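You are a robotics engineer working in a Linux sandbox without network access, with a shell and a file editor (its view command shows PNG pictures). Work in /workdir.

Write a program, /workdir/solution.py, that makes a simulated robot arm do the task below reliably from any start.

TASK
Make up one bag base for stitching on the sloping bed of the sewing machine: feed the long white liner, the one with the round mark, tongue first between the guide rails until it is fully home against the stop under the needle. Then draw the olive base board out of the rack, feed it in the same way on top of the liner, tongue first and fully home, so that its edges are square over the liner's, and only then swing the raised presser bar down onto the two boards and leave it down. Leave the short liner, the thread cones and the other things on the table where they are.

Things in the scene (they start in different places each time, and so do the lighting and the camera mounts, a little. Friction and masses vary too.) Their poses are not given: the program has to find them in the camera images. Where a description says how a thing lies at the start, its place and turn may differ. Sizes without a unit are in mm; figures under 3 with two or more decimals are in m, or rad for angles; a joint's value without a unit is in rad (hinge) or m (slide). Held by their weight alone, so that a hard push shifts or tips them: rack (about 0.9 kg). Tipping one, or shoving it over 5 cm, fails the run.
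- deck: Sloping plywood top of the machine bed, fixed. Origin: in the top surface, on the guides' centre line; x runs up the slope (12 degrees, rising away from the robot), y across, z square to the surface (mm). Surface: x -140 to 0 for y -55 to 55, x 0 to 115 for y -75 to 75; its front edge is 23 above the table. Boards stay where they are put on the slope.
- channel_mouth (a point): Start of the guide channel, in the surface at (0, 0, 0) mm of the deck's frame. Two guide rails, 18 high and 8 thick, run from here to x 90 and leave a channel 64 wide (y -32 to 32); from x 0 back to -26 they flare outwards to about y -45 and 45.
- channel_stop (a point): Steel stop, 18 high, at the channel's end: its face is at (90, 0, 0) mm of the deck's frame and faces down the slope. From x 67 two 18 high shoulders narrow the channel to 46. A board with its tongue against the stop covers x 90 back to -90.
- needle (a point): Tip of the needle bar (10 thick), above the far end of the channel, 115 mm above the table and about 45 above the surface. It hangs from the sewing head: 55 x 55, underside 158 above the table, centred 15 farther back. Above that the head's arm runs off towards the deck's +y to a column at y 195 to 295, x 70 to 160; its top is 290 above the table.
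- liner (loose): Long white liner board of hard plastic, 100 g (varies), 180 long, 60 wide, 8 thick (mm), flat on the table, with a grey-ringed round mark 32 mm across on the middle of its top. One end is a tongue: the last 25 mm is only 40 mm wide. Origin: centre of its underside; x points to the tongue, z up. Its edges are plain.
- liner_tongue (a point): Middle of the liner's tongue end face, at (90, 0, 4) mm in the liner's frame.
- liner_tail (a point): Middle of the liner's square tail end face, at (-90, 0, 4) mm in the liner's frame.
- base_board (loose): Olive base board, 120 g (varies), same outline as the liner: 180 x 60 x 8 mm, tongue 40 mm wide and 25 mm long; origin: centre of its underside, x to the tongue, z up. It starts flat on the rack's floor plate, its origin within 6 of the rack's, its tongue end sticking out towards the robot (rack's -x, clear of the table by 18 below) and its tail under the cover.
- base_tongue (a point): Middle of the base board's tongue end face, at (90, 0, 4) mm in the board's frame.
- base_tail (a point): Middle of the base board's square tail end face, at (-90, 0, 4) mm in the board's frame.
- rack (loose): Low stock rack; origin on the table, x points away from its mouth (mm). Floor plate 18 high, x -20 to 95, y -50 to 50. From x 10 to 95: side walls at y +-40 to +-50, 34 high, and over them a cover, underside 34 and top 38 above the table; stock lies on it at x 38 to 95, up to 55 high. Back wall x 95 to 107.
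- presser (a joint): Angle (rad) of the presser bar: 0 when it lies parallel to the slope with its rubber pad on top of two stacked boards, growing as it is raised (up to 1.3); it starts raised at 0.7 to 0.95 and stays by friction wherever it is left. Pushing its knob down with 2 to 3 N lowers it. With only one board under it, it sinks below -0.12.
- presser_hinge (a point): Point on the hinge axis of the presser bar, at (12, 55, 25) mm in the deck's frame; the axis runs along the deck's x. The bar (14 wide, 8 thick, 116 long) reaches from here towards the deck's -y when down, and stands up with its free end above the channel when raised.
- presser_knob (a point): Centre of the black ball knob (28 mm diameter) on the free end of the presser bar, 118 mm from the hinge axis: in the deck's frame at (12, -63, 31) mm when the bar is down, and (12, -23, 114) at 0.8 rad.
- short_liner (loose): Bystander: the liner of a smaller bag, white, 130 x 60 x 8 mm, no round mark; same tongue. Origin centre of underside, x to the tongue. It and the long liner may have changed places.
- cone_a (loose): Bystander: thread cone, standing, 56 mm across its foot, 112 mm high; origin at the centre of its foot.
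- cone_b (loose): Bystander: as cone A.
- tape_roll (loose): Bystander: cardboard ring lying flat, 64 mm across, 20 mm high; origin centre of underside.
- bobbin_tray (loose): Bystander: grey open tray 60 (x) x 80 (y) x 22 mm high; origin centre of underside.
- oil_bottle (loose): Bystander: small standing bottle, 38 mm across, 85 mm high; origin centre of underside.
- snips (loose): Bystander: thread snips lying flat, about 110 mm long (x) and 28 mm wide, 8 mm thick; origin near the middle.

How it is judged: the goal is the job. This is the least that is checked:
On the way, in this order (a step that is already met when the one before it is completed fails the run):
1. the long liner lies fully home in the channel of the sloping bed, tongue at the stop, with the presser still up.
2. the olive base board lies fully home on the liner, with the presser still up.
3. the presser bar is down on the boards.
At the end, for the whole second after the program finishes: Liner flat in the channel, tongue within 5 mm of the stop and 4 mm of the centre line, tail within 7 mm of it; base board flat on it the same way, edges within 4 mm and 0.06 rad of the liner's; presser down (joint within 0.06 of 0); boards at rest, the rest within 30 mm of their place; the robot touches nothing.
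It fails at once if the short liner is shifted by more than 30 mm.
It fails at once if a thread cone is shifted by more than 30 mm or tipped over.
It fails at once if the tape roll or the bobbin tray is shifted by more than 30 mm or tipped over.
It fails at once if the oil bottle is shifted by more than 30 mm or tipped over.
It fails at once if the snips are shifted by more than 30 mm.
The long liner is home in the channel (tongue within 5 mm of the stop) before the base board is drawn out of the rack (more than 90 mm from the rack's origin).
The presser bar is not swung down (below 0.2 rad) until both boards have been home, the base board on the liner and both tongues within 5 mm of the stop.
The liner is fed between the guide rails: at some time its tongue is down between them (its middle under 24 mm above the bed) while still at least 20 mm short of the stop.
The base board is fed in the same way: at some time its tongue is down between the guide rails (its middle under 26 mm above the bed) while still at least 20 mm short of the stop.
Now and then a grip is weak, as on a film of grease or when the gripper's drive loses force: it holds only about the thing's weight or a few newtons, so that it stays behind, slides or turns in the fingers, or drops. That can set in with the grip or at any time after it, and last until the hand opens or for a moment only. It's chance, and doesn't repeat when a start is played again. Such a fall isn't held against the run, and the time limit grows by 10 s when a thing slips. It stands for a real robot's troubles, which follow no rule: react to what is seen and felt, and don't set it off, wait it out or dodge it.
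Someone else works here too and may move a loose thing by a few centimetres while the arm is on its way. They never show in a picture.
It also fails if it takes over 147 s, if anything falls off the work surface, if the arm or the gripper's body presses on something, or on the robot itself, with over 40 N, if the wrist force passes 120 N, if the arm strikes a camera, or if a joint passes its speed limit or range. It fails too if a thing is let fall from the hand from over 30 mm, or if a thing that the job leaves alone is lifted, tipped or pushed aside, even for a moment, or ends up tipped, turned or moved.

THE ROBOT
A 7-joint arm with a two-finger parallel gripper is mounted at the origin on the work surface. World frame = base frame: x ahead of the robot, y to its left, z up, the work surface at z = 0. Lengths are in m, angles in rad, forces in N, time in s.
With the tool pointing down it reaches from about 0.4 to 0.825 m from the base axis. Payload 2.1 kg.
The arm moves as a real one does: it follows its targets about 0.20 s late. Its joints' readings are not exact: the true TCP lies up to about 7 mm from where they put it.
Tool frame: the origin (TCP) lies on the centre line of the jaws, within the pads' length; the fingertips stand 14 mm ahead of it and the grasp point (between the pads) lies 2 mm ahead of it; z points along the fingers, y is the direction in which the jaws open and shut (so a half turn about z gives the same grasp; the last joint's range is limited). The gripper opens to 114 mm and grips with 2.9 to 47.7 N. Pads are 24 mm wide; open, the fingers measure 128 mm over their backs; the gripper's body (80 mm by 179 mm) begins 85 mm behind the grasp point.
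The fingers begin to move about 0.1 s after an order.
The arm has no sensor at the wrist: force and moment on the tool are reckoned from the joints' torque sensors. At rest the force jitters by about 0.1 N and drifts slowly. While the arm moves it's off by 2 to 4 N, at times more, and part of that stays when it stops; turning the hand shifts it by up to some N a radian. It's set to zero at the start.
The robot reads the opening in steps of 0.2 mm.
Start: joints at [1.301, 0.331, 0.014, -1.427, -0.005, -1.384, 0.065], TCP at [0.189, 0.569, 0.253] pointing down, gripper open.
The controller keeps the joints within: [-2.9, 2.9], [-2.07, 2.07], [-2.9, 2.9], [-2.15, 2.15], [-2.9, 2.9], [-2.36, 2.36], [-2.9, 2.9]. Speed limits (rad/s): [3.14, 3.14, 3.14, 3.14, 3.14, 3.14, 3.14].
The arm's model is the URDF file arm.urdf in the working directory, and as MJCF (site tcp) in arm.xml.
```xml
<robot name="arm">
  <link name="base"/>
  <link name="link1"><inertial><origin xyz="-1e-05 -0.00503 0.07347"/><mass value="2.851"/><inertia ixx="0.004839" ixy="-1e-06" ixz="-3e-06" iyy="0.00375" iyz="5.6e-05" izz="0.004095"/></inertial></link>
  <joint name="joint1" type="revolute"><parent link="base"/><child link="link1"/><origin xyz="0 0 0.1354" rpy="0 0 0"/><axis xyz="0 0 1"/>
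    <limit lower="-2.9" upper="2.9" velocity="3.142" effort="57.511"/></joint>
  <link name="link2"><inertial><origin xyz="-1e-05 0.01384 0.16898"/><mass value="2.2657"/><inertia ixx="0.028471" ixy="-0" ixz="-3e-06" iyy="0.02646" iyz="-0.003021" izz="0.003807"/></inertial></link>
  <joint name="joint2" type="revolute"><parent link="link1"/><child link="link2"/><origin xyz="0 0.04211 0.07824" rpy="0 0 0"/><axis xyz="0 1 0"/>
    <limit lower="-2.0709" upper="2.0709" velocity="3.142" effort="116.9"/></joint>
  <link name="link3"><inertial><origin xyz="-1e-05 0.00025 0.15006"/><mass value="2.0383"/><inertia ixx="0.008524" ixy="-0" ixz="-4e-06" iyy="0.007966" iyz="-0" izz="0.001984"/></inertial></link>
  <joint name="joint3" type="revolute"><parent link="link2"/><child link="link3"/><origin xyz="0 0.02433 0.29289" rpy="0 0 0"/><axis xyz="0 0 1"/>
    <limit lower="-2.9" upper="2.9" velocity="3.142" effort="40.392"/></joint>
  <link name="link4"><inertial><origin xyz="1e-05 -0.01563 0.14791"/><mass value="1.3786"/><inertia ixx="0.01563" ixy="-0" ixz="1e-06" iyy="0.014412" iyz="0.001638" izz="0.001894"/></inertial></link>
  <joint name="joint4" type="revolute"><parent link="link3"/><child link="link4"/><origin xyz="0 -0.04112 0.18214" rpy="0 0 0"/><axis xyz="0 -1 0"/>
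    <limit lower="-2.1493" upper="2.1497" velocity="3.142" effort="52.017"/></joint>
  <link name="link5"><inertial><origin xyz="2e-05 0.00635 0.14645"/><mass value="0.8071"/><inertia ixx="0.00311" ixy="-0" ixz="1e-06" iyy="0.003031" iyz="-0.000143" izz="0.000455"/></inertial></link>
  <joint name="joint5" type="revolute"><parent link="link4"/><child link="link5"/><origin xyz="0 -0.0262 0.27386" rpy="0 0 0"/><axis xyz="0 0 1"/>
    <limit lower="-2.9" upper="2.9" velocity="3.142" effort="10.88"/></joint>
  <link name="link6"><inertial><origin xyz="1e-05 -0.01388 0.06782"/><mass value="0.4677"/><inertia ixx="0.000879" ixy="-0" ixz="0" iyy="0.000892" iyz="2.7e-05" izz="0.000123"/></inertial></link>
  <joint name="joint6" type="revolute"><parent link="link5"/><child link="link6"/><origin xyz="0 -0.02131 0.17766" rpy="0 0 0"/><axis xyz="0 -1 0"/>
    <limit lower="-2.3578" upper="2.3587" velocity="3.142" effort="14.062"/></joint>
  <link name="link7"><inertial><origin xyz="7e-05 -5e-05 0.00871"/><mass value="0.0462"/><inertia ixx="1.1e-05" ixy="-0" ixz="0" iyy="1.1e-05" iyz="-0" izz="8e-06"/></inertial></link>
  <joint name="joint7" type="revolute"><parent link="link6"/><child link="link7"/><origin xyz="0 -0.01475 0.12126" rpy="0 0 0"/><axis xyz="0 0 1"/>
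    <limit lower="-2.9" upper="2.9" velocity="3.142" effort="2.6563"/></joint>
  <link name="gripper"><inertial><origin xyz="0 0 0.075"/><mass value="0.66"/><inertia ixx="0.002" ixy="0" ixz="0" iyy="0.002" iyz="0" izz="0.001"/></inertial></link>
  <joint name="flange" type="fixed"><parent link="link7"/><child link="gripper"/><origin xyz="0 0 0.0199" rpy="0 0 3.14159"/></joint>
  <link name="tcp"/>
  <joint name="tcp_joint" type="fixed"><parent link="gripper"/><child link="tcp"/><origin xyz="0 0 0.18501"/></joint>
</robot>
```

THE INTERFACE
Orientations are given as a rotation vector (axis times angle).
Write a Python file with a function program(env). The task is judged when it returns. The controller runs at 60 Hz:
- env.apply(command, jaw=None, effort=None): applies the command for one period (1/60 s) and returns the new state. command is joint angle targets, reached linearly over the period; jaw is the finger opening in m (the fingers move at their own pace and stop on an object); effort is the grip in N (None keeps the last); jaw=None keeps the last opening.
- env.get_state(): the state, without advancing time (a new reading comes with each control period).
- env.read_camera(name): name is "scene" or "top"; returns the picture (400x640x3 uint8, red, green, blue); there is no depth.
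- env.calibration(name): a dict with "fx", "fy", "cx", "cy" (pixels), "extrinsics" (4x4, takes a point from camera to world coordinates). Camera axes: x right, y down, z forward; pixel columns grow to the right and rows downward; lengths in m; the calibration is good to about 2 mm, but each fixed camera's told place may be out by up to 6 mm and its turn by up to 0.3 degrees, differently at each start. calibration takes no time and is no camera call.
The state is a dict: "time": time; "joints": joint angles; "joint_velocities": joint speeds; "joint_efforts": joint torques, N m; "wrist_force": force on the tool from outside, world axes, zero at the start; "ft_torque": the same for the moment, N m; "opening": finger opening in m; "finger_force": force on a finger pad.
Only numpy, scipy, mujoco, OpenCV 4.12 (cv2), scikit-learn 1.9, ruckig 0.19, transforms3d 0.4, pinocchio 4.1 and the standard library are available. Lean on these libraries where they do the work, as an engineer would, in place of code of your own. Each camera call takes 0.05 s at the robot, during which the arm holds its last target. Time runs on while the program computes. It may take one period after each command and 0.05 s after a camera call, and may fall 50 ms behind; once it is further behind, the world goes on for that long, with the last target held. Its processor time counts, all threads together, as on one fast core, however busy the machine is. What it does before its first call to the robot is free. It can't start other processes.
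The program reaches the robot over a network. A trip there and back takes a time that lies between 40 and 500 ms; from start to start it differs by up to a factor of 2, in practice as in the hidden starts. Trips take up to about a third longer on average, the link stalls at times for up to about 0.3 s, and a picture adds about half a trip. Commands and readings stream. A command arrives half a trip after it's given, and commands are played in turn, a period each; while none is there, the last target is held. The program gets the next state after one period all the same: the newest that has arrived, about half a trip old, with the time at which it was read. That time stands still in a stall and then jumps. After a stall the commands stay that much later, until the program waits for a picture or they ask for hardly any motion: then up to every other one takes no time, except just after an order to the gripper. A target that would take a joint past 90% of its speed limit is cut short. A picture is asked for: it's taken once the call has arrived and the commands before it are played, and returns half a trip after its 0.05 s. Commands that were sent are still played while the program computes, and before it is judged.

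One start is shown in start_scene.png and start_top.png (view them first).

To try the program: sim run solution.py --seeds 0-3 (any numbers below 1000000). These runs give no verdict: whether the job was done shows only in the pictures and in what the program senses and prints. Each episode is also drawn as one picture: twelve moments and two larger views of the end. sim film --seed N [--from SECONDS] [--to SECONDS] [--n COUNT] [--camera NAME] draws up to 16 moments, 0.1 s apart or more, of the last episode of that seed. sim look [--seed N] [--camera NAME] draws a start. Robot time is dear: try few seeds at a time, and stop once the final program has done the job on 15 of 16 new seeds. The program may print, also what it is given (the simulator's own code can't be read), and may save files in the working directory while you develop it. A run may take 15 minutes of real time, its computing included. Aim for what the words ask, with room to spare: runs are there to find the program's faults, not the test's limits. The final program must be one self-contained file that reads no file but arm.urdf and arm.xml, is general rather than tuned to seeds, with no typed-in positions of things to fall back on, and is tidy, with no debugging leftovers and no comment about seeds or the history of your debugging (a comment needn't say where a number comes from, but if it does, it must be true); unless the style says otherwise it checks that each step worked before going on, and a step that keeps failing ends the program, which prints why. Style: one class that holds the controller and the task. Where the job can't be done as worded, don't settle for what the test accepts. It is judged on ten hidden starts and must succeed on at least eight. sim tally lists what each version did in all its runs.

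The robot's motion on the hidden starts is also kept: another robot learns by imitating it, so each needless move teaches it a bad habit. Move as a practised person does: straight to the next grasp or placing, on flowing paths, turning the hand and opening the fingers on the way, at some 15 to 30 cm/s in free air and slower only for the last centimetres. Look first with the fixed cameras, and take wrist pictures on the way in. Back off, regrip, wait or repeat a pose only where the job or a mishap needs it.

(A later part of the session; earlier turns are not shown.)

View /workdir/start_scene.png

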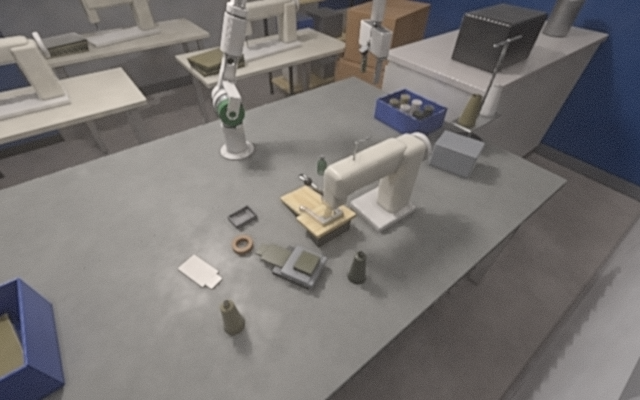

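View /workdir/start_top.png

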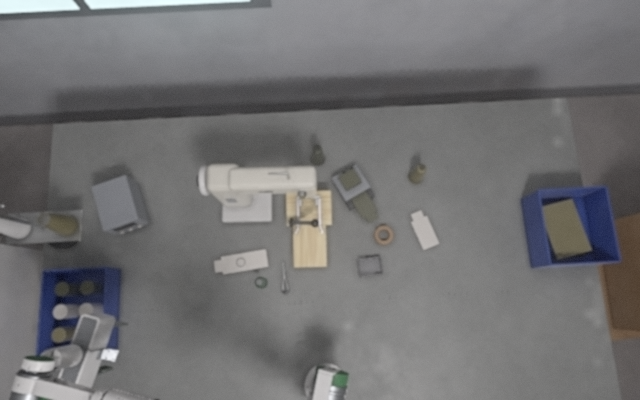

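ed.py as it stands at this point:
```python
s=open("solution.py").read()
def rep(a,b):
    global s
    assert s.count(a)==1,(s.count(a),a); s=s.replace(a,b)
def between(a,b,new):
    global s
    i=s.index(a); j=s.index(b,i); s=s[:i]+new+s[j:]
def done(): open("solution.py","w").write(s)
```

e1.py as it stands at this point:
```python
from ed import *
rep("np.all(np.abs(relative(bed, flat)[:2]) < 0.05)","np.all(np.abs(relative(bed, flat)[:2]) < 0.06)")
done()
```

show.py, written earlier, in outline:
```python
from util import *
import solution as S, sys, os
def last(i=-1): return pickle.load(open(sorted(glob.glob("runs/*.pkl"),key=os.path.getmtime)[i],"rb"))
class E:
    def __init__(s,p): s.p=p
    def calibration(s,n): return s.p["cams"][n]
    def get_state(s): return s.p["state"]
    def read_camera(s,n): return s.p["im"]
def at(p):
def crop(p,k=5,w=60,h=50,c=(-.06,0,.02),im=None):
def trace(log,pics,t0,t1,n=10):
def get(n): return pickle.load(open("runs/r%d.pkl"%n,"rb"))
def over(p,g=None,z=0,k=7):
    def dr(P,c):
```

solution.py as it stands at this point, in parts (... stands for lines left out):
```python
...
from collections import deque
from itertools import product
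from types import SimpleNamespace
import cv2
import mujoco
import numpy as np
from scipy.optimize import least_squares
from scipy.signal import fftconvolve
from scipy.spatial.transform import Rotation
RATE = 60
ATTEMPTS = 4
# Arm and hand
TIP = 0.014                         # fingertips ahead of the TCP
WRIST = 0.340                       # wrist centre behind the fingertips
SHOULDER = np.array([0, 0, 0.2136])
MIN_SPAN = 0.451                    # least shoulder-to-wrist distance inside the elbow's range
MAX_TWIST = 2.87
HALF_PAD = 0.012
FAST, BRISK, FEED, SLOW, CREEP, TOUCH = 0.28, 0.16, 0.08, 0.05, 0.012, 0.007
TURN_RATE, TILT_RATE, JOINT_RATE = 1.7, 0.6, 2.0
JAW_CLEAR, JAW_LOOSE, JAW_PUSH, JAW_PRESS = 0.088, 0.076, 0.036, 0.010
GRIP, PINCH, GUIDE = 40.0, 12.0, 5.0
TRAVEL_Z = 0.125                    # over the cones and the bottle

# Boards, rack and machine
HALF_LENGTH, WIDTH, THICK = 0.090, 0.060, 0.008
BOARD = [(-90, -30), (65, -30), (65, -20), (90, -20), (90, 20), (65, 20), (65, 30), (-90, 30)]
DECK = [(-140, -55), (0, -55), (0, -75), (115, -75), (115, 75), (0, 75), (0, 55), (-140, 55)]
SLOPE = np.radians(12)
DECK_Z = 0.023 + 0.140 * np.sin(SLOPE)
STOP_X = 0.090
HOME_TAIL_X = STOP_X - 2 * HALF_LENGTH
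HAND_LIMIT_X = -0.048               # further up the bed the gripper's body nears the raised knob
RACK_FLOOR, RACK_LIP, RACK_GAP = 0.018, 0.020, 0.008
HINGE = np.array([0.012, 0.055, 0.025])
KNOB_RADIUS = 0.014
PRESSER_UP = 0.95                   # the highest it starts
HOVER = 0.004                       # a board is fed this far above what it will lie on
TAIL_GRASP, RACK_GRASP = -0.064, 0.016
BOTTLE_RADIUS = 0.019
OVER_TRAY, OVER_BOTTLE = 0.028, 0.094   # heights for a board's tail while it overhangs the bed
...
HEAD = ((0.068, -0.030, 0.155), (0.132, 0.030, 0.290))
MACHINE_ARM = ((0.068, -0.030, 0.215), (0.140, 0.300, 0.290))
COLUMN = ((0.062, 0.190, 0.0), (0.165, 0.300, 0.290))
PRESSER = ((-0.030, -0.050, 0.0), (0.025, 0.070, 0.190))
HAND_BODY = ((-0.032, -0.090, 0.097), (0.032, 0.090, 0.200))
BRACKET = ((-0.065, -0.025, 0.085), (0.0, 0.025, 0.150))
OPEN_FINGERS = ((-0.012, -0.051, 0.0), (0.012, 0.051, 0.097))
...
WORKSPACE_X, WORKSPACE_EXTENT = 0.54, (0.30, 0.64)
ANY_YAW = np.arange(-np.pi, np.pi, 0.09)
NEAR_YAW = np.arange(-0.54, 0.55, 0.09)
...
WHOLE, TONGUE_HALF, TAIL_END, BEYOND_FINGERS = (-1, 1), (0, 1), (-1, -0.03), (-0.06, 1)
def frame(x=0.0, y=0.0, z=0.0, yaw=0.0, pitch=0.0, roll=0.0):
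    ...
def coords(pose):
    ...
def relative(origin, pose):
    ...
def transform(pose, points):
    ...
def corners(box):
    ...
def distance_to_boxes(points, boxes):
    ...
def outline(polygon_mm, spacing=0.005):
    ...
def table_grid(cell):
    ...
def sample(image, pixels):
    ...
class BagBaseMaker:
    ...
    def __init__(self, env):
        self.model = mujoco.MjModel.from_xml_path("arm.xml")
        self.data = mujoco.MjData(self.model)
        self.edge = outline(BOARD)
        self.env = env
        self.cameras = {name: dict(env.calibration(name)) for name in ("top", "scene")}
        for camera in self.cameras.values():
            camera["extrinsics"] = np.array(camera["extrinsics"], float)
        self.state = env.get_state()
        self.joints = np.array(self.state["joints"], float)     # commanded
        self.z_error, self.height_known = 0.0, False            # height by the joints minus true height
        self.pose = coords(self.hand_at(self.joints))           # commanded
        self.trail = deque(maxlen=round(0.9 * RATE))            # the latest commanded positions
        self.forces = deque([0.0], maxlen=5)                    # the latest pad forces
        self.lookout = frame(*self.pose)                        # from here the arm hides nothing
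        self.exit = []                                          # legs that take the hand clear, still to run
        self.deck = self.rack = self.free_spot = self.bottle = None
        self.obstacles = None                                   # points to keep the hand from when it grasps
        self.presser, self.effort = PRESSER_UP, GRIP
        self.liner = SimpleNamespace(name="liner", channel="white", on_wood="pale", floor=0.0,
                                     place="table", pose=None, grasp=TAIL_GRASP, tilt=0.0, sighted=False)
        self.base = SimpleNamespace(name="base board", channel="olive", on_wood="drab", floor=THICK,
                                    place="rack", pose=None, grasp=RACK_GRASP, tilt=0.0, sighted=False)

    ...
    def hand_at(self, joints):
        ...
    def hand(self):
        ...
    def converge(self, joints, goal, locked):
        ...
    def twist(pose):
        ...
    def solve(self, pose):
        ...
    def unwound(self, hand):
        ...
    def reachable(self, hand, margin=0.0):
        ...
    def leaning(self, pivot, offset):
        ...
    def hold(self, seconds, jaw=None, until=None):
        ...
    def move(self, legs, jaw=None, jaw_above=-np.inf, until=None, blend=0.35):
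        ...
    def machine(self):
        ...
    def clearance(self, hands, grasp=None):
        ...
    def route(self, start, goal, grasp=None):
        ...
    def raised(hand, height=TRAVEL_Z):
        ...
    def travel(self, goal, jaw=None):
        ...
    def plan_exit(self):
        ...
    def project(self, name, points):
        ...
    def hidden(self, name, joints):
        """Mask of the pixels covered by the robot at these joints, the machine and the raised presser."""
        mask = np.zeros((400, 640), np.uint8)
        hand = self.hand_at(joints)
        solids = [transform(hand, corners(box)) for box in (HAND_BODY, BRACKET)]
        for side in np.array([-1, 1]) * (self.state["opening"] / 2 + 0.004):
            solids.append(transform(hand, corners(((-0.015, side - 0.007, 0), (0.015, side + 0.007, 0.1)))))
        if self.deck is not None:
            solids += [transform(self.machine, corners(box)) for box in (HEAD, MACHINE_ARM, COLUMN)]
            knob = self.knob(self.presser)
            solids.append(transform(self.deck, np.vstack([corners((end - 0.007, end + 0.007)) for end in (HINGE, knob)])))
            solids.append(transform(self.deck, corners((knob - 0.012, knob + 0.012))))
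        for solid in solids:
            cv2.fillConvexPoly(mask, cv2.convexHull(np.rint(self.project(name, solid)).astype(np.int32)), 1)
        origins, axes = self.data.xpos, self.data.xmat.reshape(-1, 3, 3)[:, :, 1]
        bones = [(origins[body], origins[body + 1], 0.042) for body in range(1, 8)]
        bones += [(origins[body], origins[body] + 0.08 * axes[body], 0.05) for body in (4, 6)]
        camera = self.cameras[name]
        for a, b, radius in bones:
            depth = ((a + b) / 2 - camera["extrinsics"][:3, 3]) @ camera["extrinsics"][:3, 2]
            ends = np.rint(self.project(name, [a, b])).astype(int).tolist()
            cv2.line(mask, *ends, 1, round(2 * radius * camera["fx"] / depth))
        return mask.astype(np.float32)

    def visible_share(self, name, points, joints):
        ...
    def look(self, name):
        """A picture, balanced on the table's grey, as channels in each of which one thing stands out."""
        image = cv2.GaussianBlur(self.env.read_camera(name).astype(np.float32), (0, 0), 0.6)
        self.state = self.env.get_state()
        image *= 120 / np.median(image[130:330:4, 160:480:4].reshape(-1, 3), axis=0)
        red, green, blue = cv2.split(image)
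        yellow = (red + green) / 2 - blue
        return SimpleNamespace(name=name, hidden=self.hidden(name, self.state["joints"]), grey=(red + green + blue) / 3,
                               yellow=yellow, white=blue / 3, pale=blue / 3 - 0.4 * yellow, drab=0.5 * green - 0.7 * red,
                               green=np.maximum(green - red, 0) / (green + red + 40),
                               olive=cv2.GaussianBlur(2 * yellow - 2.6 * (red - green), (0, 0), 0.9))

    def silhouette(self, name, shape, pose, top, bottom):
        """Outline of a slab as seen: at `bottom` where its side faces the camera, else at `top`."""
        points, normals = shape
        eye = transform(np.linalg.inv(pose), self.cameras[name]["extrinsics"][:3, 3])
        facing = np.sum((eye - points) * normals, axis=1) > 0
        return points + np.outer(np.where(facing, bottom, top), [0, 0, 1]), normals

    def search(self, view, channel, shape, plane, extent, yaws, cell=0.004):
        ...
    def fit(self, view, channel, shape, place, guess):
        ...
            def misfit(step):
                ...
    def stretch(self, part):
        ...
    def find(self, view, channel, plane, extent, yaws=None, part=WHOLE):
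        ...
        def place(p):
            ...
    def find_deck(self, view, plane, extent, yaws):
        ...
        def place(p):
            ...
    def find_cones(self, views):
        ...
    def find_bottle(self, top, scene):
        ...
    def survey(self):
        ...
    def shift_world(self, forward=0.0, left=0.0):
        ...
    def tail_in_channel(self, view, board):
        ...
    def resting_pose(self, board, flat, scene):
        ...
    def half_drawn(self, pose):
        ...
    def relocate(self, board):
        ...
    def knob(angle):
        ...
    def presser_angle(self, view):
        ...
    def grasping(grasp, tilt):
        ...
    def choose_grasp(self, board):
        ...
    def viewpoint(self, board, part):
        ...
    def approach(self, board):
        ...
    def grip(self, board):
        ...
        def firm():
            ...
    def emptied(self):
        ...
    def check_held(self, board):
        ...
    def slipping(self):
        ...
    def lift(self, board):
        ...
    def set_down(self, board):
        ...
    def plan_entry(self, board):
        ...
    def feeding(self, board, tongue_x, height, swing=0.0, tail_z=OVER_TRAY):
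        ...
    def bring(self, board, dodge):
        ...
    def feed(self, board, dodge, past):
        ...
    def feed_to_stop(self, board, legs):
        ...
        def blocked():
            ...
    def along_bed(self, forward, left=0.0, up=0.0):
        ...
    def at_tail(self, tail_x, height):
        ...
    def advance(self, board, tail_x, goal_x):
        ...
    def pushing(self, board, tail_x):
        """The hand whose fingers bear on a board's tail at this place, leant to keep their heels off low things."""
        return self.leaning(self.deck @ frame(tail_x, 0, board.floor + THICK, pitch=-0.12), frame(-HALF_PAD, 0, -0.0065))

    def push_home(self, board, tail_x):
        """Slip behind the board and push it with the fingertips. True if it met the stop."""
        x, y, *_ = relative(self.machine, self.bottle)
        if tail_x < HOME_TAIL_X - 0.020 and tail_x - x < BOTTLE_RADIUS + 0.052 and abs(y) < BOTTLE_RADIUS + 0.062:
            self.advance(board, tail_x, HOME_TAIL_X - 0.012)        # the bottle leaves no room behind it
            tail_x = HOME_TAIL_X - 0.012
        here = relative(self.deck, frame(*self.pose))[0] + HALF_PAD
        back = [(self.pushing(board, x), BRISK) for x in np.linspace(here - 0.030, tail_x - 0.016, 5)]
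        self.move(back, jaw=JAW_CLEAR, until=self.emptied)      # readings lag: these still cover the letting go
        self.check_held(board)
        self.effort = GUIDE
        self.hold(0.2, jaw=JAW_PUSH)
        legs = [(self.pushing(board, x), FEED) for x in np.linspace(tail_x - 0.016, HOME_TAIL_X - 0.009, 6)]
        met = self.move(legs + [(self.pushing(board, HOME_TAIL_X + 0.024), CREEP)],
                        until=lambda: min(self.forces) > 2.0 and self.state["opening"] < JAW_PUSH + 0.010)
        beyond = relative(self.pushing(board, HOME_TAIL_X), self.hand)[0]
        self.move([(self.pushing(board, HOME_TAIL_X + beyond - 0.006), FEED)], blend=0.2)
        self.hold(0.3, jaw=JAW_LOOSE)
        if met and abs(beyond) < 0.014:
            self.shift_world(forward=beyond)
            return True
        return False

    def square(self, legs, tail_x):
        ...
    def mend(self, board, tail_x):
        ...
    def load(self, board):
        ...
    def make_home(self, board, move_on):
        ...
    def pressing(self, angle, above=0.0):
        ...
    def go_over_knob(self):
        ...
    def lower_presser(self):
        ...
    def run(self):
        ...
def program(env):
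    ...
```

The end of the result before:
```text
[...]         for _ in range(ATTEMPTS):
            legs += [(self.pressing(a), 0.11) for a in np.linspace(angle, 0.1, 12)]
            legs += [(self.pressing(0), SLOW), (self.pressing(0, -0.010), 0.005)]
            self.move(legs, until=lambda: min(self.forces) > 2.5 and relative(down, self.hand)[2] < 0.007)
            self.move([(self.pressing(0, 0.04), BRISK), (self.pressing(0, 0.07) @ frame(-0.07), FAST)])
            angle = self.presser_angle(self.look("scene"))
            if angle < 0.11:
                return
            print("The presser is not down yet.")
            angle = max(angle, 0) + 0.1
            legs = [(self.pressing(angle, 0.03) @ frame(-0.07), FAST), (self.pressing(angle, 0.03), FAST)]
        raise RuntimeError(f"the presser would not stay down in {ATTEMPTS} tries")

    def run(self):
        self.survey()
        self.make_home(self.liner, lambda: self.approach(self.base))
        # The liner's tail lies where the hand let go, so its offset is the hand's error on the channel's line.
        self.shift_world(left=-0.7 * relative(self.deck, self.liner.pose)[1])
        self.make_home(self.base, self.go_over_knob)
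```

```bash
cd /workdir && cat > e1.py <<'E'
from ed import *
rep("# readings lag: these still cover the letting go","# the readings lag, and may yet show a slip")
rep('''            solids.append(transform(self.deck, np.vstack([corners((end - 0.007, end + 0.007)) for end in (HINGE, knob)])))
            solids.append(transform(self.deck, corners((knob - 0.012, knob + 0.012))))
''','''            bar = np.vstack([corners((end - 0.007, end + 0.007)) for end in (HINGE, knob)])
            solids += [transform(self.deck, part) for part in (bar, corners((knob - 0.012, knob + 0.012)))]
''')
between("        return SimpleNamespace(name=name, hidden","    def silhouette",'''        return SimpleNamespace(name=name, hidden=self.hidden(name, self.state["joints"]),
                               grey=(red + green + blue) / 3, yellow=yellow, white=blue / 3,
                               pale=blue / 3 - 0.4 * yellow, drab=0.5 * green - 0.7 * red,
                               green=np.maximum(green - red, 0) / (green + red + 40),
                               olive=cv2.GaussianBlur(2 * yellow - 2.6 * (red - green), (0, 0), 0.9))

''')
rep('''        return self.leaning(self.deck @ frame(tail_x, 0, board.floor + THICK, pitch=-0.12), frame(-HALF_PAD, 0, -0.0065))
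''','''        top_edge = self.deck @ frame(tail_x, 0, board.floor + THICK, pitch=-0.12)
        return self.leaning(top_edge, frame(-HALF_PAD, 0, -0.0065))
''')
rep('''        self.liner = SimpleNamespace(name="liner"''','''        # A board's place is "table", "rack", "half drawn", "bed", "askew" (on other things), "hand" or "unknown".
        self.liner = SimpleNamespace(name="liner"''')
rep('''FAST, BRISK, FEED, SLOW, CREEP, TOUCH = 0.28, 0.16, 0.08, 0.05, 0.012, 0.007
TURN_RATE, TILT_RATE, JOINT_RATE = 1.7, 0.6, 2.0
JAW_CLEAR, JAW_LOOSE, JAW_PUSH, JAW_PRESS = 0.088, 0.076, 0.036, 0.010
GRIP, PINCH, GUIDE = 40.0, 12.0, 5.0
''','''FAST, BRISK, FEED, SLOW, CREEP, TOUCH = 0.28, 0.16, 0.08, 0.05, 0.012, 0.007    # m/s
TURN_RATE, TILT_RATE, JOINT_RATE = 1.7, 0.6, 2.0                                # rad/s
JAW_CLEAR, JAW_LOOSE, JAW_PUSH, JAW_PRESS = 0.088, 0.076, 0.036, 0.010          # m
GRIP, PINCH, GUIDE = 40.0, 12.0, 5.0                                            # N
''')
done()
E
python e1.py; awk 'length>120{print FILENAME": "FNR": "length}' solution.py; python mock.py nom mend | grep -i "crash\|error\| 0 t"; sim run solution.py --seeds 100-103; sim tally | tail -1
```

```text
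nom 0 t37 v1.67 q4 2.137 q7 2.76 head 30  Both boards are home and the presser is down. 
mend 0 t71 v1.67 q4 2.139 q7 2.76 head 30  The liner is not home yet. The base board is not home yet. The base board is not home yet. The presser is not 
seed 100: ran (42.14 s, 0.17 s of it while the program computed)
  peaks (forces smoothed over 0.04 s; joint_speed as a share of its limit): {'wrist_N': 20.76, 'joint_speed': 0.51}
  printed:
    Both boards are home and the presser is down.
seed 101: ran (59.88 s, 0.18 s of it while the program computed)
  peaks (forces smoothed over 0.04 s; joint_speed as a share of its limit): {'wrist_N': 21.98, 'joint_speed': 0.49}
  printed:
    Trying again: the base board slipped from the fingers.
    The base board is not home yet.
    Both boards are home and the presser is down.
seed 102: ran (47.88 s, 0.2 s of it while the program computed)
  peaks (forces smoothed over 0.04 s; joint_speed as a share of its limit): {'wrist_N': 18.5, 'joint_speed': 0.48}; upsets: ['liner was moved 26 mm at 5.4 s']
  printed:
    Both boards are home and the presser is down.
seed 103: ran (47.46 s, 0.21 s of it while the program computed)
  peaks (forces smoothed over 0.04 s; joint_speed as a share of its limit): {'wrist_N': 20.75, 'joint_speed': 0.46}; upsets: ['liner was moved 18 mm at 2.7 s']
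  printed:
    Trying again: the grip on the liner gave way.
    Both boards are home and the presser is down.
seed 100 drawn, picture: /workdir/pics/film_57_100.png
seed 101 drawn, picture: /workdir/pics/film_57_101.png
seed 102 drawn, picture: /workdir/pics/film_57_102.png
seed 103 drawn, picture: /workdir/pics/film_57_103.png
4 run
version 27, solution.py as it stands: 4 runs, on seeds 100-103; peak wrist force 22 N, highest fall 2 mm, largest shift of a thing to be left alone 0 mm
```

View /workdir/pics/film_57_101.png

```bash
cd /workdir && sim film --seed 101 --from 24 --to 54 --n 16 --camera scene; sim film --help | tail -12
```

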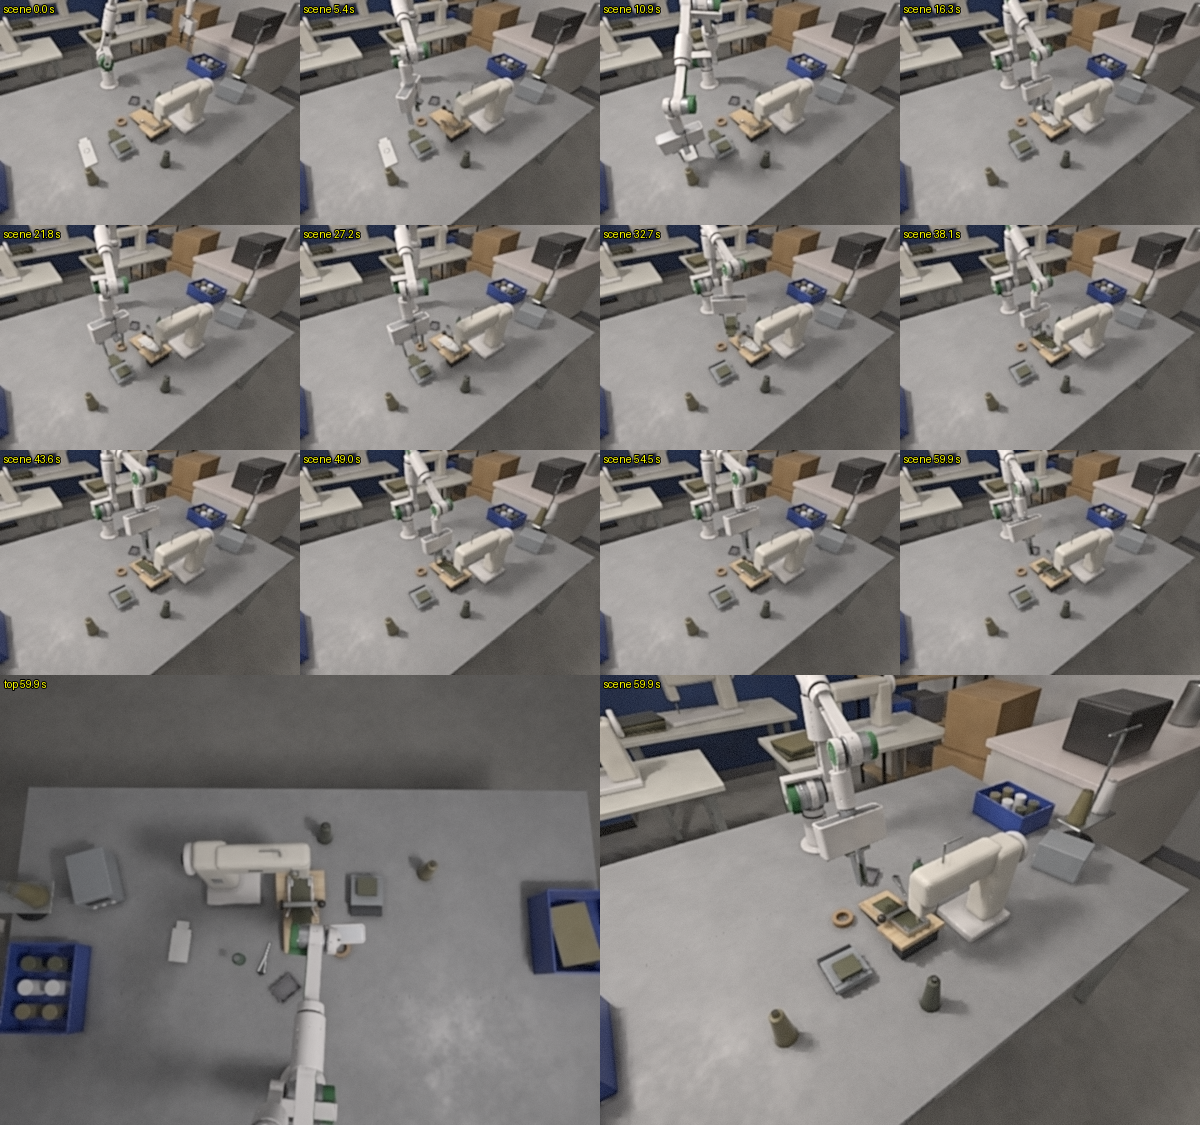

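```text
picture: /workdir/pics/part_6_101.png
usage: sim film [-h] [--seed SEED] [--from START] [--to STOP] [--n N]
                [--camera CAMERA]

options:
  -h, --help       show this help message and exit
  --seed SEED
  --from START
  --to STOP
  --n N
  --camera CAMERA
```

```bash
cd /workdir && sim film --seed 101 --from 34 --to 43 --n 16 --camera scene; python - <<'E'
import cv2,glob,os,numpy as np
f=sorted(glob.glob("pics/part_*_101.png"),key=os.path.getmtime)[-1]; im=cv2.imread(f); print(im.shape)
h,w=im.shape[0]//4,im.shape[1]//4
t=[cv2.resize(im[r*h+60:r*h+150,c*w+100:c*w+200],None,fx=4,fy=4,interpolation=cv2.INTER_CUBIC) for r in range(4) for c in range(4)]
cv2.imwrite("pics/a.png",np.vstack([np.hstack(t[i:i+4]) for i in (0,4,8,12)]))
E
```

View /workdir/pics/a.png

```text
picture: /workdir/pics/part_7_101.png
(900, 1200, 3)
```

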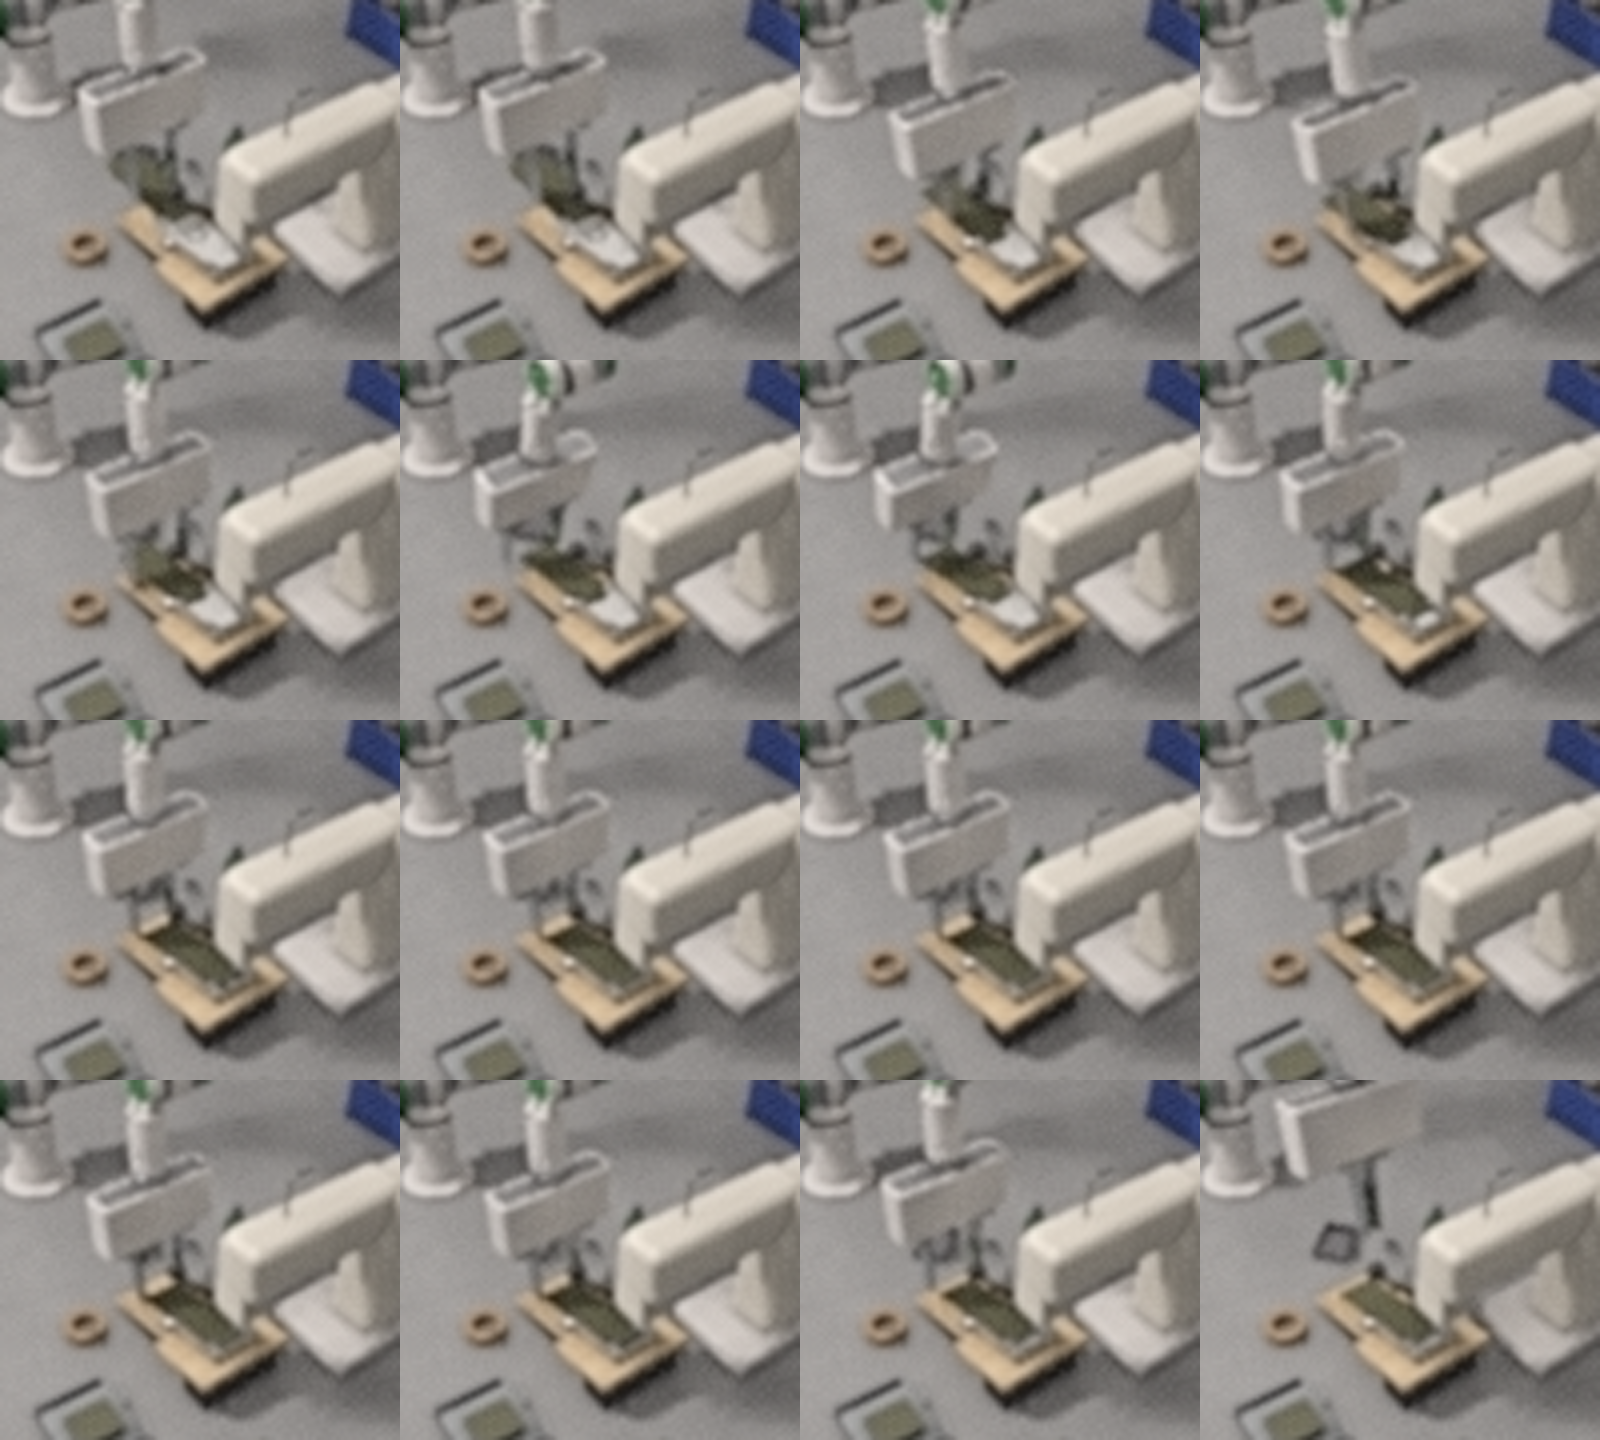

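```bash
cd /workdir && ./mkdev.sh && sim run dev.py --seeds 101; python - <<'E'
from show import *
log,pics=last(); t=pics[5]["state"]["time"]; trace(log,pics,t+2,t+9,10)
E
```

```text
seed 101: ran (65.8 s, 0.28 s of it while the program computed)
  peaks (forces smoothed over 0.04 s; joint_speed as a share of its limit): {'wrist_N': 21.36, 'joint_speed': 0.49}
  printed:
     1.3 presser 0.74
     1.3 pic 1 top white [ -41.  -361.5  174.5] 1.00
     1.3 pic 1 top olive [   2.9 -200.4 -180. ] 0.98
     6.4 pic 2 scene white [-1.  -2.2  0.1] 1.00
     9.9 gripped table -64 z1.7 open 60.4
     9.9 bottle [-160.7  194.4] swing 0.0 z 28 past -8
    Trying again: the liner slipped from the fingers.
     13.0 pic 3 scene white [ -3.3   4.1 -18.2] 1.00
     15.2 gripped table -64 z1.7 open 59.8
     15.2 bottle [-160.7  194.4] swing 0.0 z 28 past -8
     19.8 pic 4 scene white [9.8 5.  3.8] 0.82
     23.8 stop at 94.0 left -2.0
     27.7 pic 5 scene olive [-1.4 -4.   2.6] 0.98
     27.7 pic 5 scene pale [17.8  7.1 -0. ] 0.91
     27.7 tail -92.2
     29.8 gripped rack 16 z1.7 open 59.8
     29.8 bottle [-160.7  194.4] swing 0.0 z 28 past -8
     34.5 pic 6 scene olive [ 2.3 -3.5 -1.6] 0.83
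     39.7 push from -153 False 0.0
     41.7 pic 7 scene drab [ 2.8 -7.3 -0. ] 1.00
     41.7 tail None
    The base board is not home yet.
     45.2 pic 8 top drab [-2.6 -6.8 -0. ] 1.00
     45.2 tail -112.6
     45.2 relocated -0.11263256454410289 unknown [510.5  -6.   55.2   2.4  12.   -0. ]
     53.9 push from -113 True 0.4
     57.6 pic 9 scene drab [23. -4. -0.] 1.00
     57.6 tail -87.0
     62.0 presser -0.02
     62.0 pressed 9.5 N at [ 0.3  2.1 -3.4]
    Both boards are home and the presser is down.
    FINAL t=62.0 tail x -90.0 y -1.2 q 1.00 presser -0.12
    runs/r2290892.pkl deck [534.4   1.8   2.4] qmax [215. 285.]
seed 101 drawn, picture: /workdir/pics/film_58_101.png
1 run
29.84 [ -20.9 -206.2  -28.8 -179.9   12. ] [ -20.9 -206.3  -28.7 -179.8   12. ] [-3.  -2.5  1.4] 59.7 39.5 0.00
29.95 [ -21.5 -206.2  -26.7 -179.8   12.9] [ -20.8 -206.3  -28.7 -179.8   12. ] [-2.9 -2.5  1.7] 59.7 39.5 0.00
30.17 [ -31.6 -206.2  -20.3 -179.8   14.9] [ -20.9 -206.3  -28.7 -179.8   12. ] [-2.8 -2.5  2.3] 59.7 39.5 0.00
30.26 [ -55.2 -206.3  -13.2 -179.8   15.9] [ -20.9 -206.3  -28.7 -179.8   12. ] [-2.8 -2.4  2.5] 59.7 39.5 0.00
30.50 [ -81.  -206.4   -6.2 -179.8   16.7] [ -20.9 -206.3  -28.7 -179.8   12. ] [-2.  -2.   4.9] 59.7 39.5 0.04
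30.62 [-104.6 -206.4    3.7 -179.8   17.2] [ -23.1 -205.5  -28.  -179.8   12.9] [-1.4 -2.1  0.8] 59.7 39.5 0.19
30.80 [-113.5 -206.5   34.3 -179.8   15.8] [ -30.4 -205.1  -23.7 -179.6   14.5] [ 0.9 -3.  -0. ] 59.7 39.5 0.13
30.93 [-111.8 -205.3   76.9 -178.8   13.3] [ -46.  -205.8  -17.5 -179.5   15.5] [-1.  -3.7 -0.3] 59.7 39.5 0.28
31.13 [-110.6 -194.7   96.7 -169.3   11.9] [ -69.6 -208.2   -9.8 -179.9   16.3] [-0.  -3.7 -0.6] 59.7 39.5 0.21
31.27 [-110.2 -176.5   97.7 -153.2   10.7] [ -85.6 -206.9   -4.8 -179.9   16.8] [-0.7 -1.8 -2. ] 59.7 39.5 0.29
31.50 [-109.8 -157.9   97.4 -136.9    8.8] [-108.9 -206.4   20.4 -179.9   16.4] [-2.2 -2.1 -1.8] 59.7 39.5 0.47
31.66 [-109.4 -139.3   97.1 -120.7    6.2] [-111.7 -207.4   56.1 -179.6   14.5] [-1.8 -3.2 -1.3] 59.7 39.5 0.53
31.83 [-109.1 -120.6   96.9 -104.7    3.1] [-110.8 -201.4   87.4 -174.    12.5] [-1.6 -4.1 -0.4] 59.7 39.5 0.91
32.00 [-108.7 -102.    96.6  -88.8   -0.2] [-112.3 -186.6   97.  -161.1   11.6] [-0.9 -4.  -0.9] 59.7 39.5 1.34
32.14 [-108.3  -83.3   96.4  -72.9   -3.6] [-112.7 -170.7   98.4 -147.6   10.4] [-0.4 -5.3 -2.1] 59.7 39.5 1.45
32.33 [-108.   -64.7   96.1  -56.9   -6.6] [-112.6 -149.5   98.5 -128.8    7.7] [-0.  -4.8 -0.6] 59.7 39.5 1.49
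32.48 [-107.6  -46.    95.9  -40.7   -9.2] [-112.2 -133.8   98.4 -115.2    5.3] [ 0.4 -4.7 -0.4] 59.7 39.5 1.46
32.67 [-107.3  -27.4   95.6  -24.3  -11. ] [-111.6 -112.5   98.   -96.8    1.5] [ 1.2 -4.2 -1.7] 59.7 39.5 1.43
32.81 [-106.6   -9.7   94.1   -8.6  -11.7] [-110.4  -96.9   97.6  -83.3   -1.4] [ 0.6 -3.6 -1.4] 59.7 39.5 1.44
32.98 [-103.7   -0.7   80.4   -0.6  -10.6] [-108.6  -77.6   97.1  -66.6   -4.8] [ 1.3 -3.7 -1.7] 59.7 39.5 1.43
33.17 [-98.9   0.   57.3   0.   -8.3] [-108.2  -57.2   96.8  -48.9   -7.9] [ 1.5 -3.1 -1.4] 59.7 39.5 1.43
33.33 [-96.7  -0.   46.8  -0.   -7.3] [-107.7  -38.6   96.5  -32.6  -10.1] [ 2.2 -1.9 -1.7] 59.7 39.5 1.43
33.50 [-96.6  -0.   46.2  -0.   -7.3] [-107.   -20.2   95.6  -16.6  -11.4] [ 2.3 -1.9 -2.3] 59.7 39.5 1.27
33.60 [-96.6  -0.   46.2  -0.   -7.3] [-105.6   -9.9   92.6   -8.7  -11.3] [ 1.5 -0.3 -1.7] 59.7 39.5 0.88
34.54 [-96.4  -0.   45.8  -0.   -7.2] [-96.7   0.2  46.4   0.   -7.3] [ 1.3 -1.2  0.6] 59.7 39.5 0.00
34.71 [-91.3  -0.   36.4  -0.   -6.8] [-96.7   0.2  46.2   0.   -7.3] [ 1.4 -1.1  0.4] 59.7 39.5 0.00
34.86 [-83.9   0.   24.   -0.   -6. ] [-96.6   0.2  46.2   0.   -7.3] [ 1.4 -1.1  0.4] 59.7 39.5 0.00
35.03 [-73.2   0.   18.   -0.   -4.4] [-96.6   0.2  46.1   0.   -7.3] [ 1.4 -1.1  0.6] 59.7 39.5 0.01
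35.23 [-60.4   0.   14.2  -0.   -2.4] [-94.8   0.3  43.1   0.   -7.1] [1.  0.1 0.7] 59.7 39.5 0.13
35.40 [-50.1  -0.   11.2  -0.   -0.7] [-89.6   0.5  33.    0.1  -6.6] [ 1.3  0.3 -0. ] 59.7 39.5 0.17
35.54 [-48.4  -0.   10.7  -0.   -0.5] [-84.6   0.6  25.5   0.1  -6. ] [0.1 0.3 0. ] 59.7 39.5 0.21
35.73 [-48.4  -0.   10.7  -0.   -0.5] [-73.8   0.6  18.7   0.1  -4.5] [-0.4  0.3 -0. ] 59.7 39.5 0.24
35.85 [-48.5  -0.   10.7  -0.   -0.5] [-64.9   0.6  15.4   0.1  -3. ] [ 0.5  0.8 -1.9] 59.7 39.5 0.25
36.05 [-55.9   0.   10.8  -0.   -2. ] [-55.2   2.4  11.2   0.1  -1.5] [-3.1  6.  -0.2] 59.7 39.4 0.11
36.20 [-80.4   0.   11.2  -0.   -6.7] [-48.   -1.2  10.7  -0.2  -0.3] [1.9 0.  0.2] 66.1 0.0 0.19
36.33 [-107.1    0.    11.9   -0.   -10.6] [-49.7  -2.6  10.6  -0.3  -0.6] [ 1.2 -0.1  0.1] 75.3 0.0 0.04
36.56 [-133.7   -0.    13.    -0.   -15.2] [-49.6  -1.7  10.5  -0.1  -0.6] [2.5 0.9 0.1] 84.7 0.0 0.05
```

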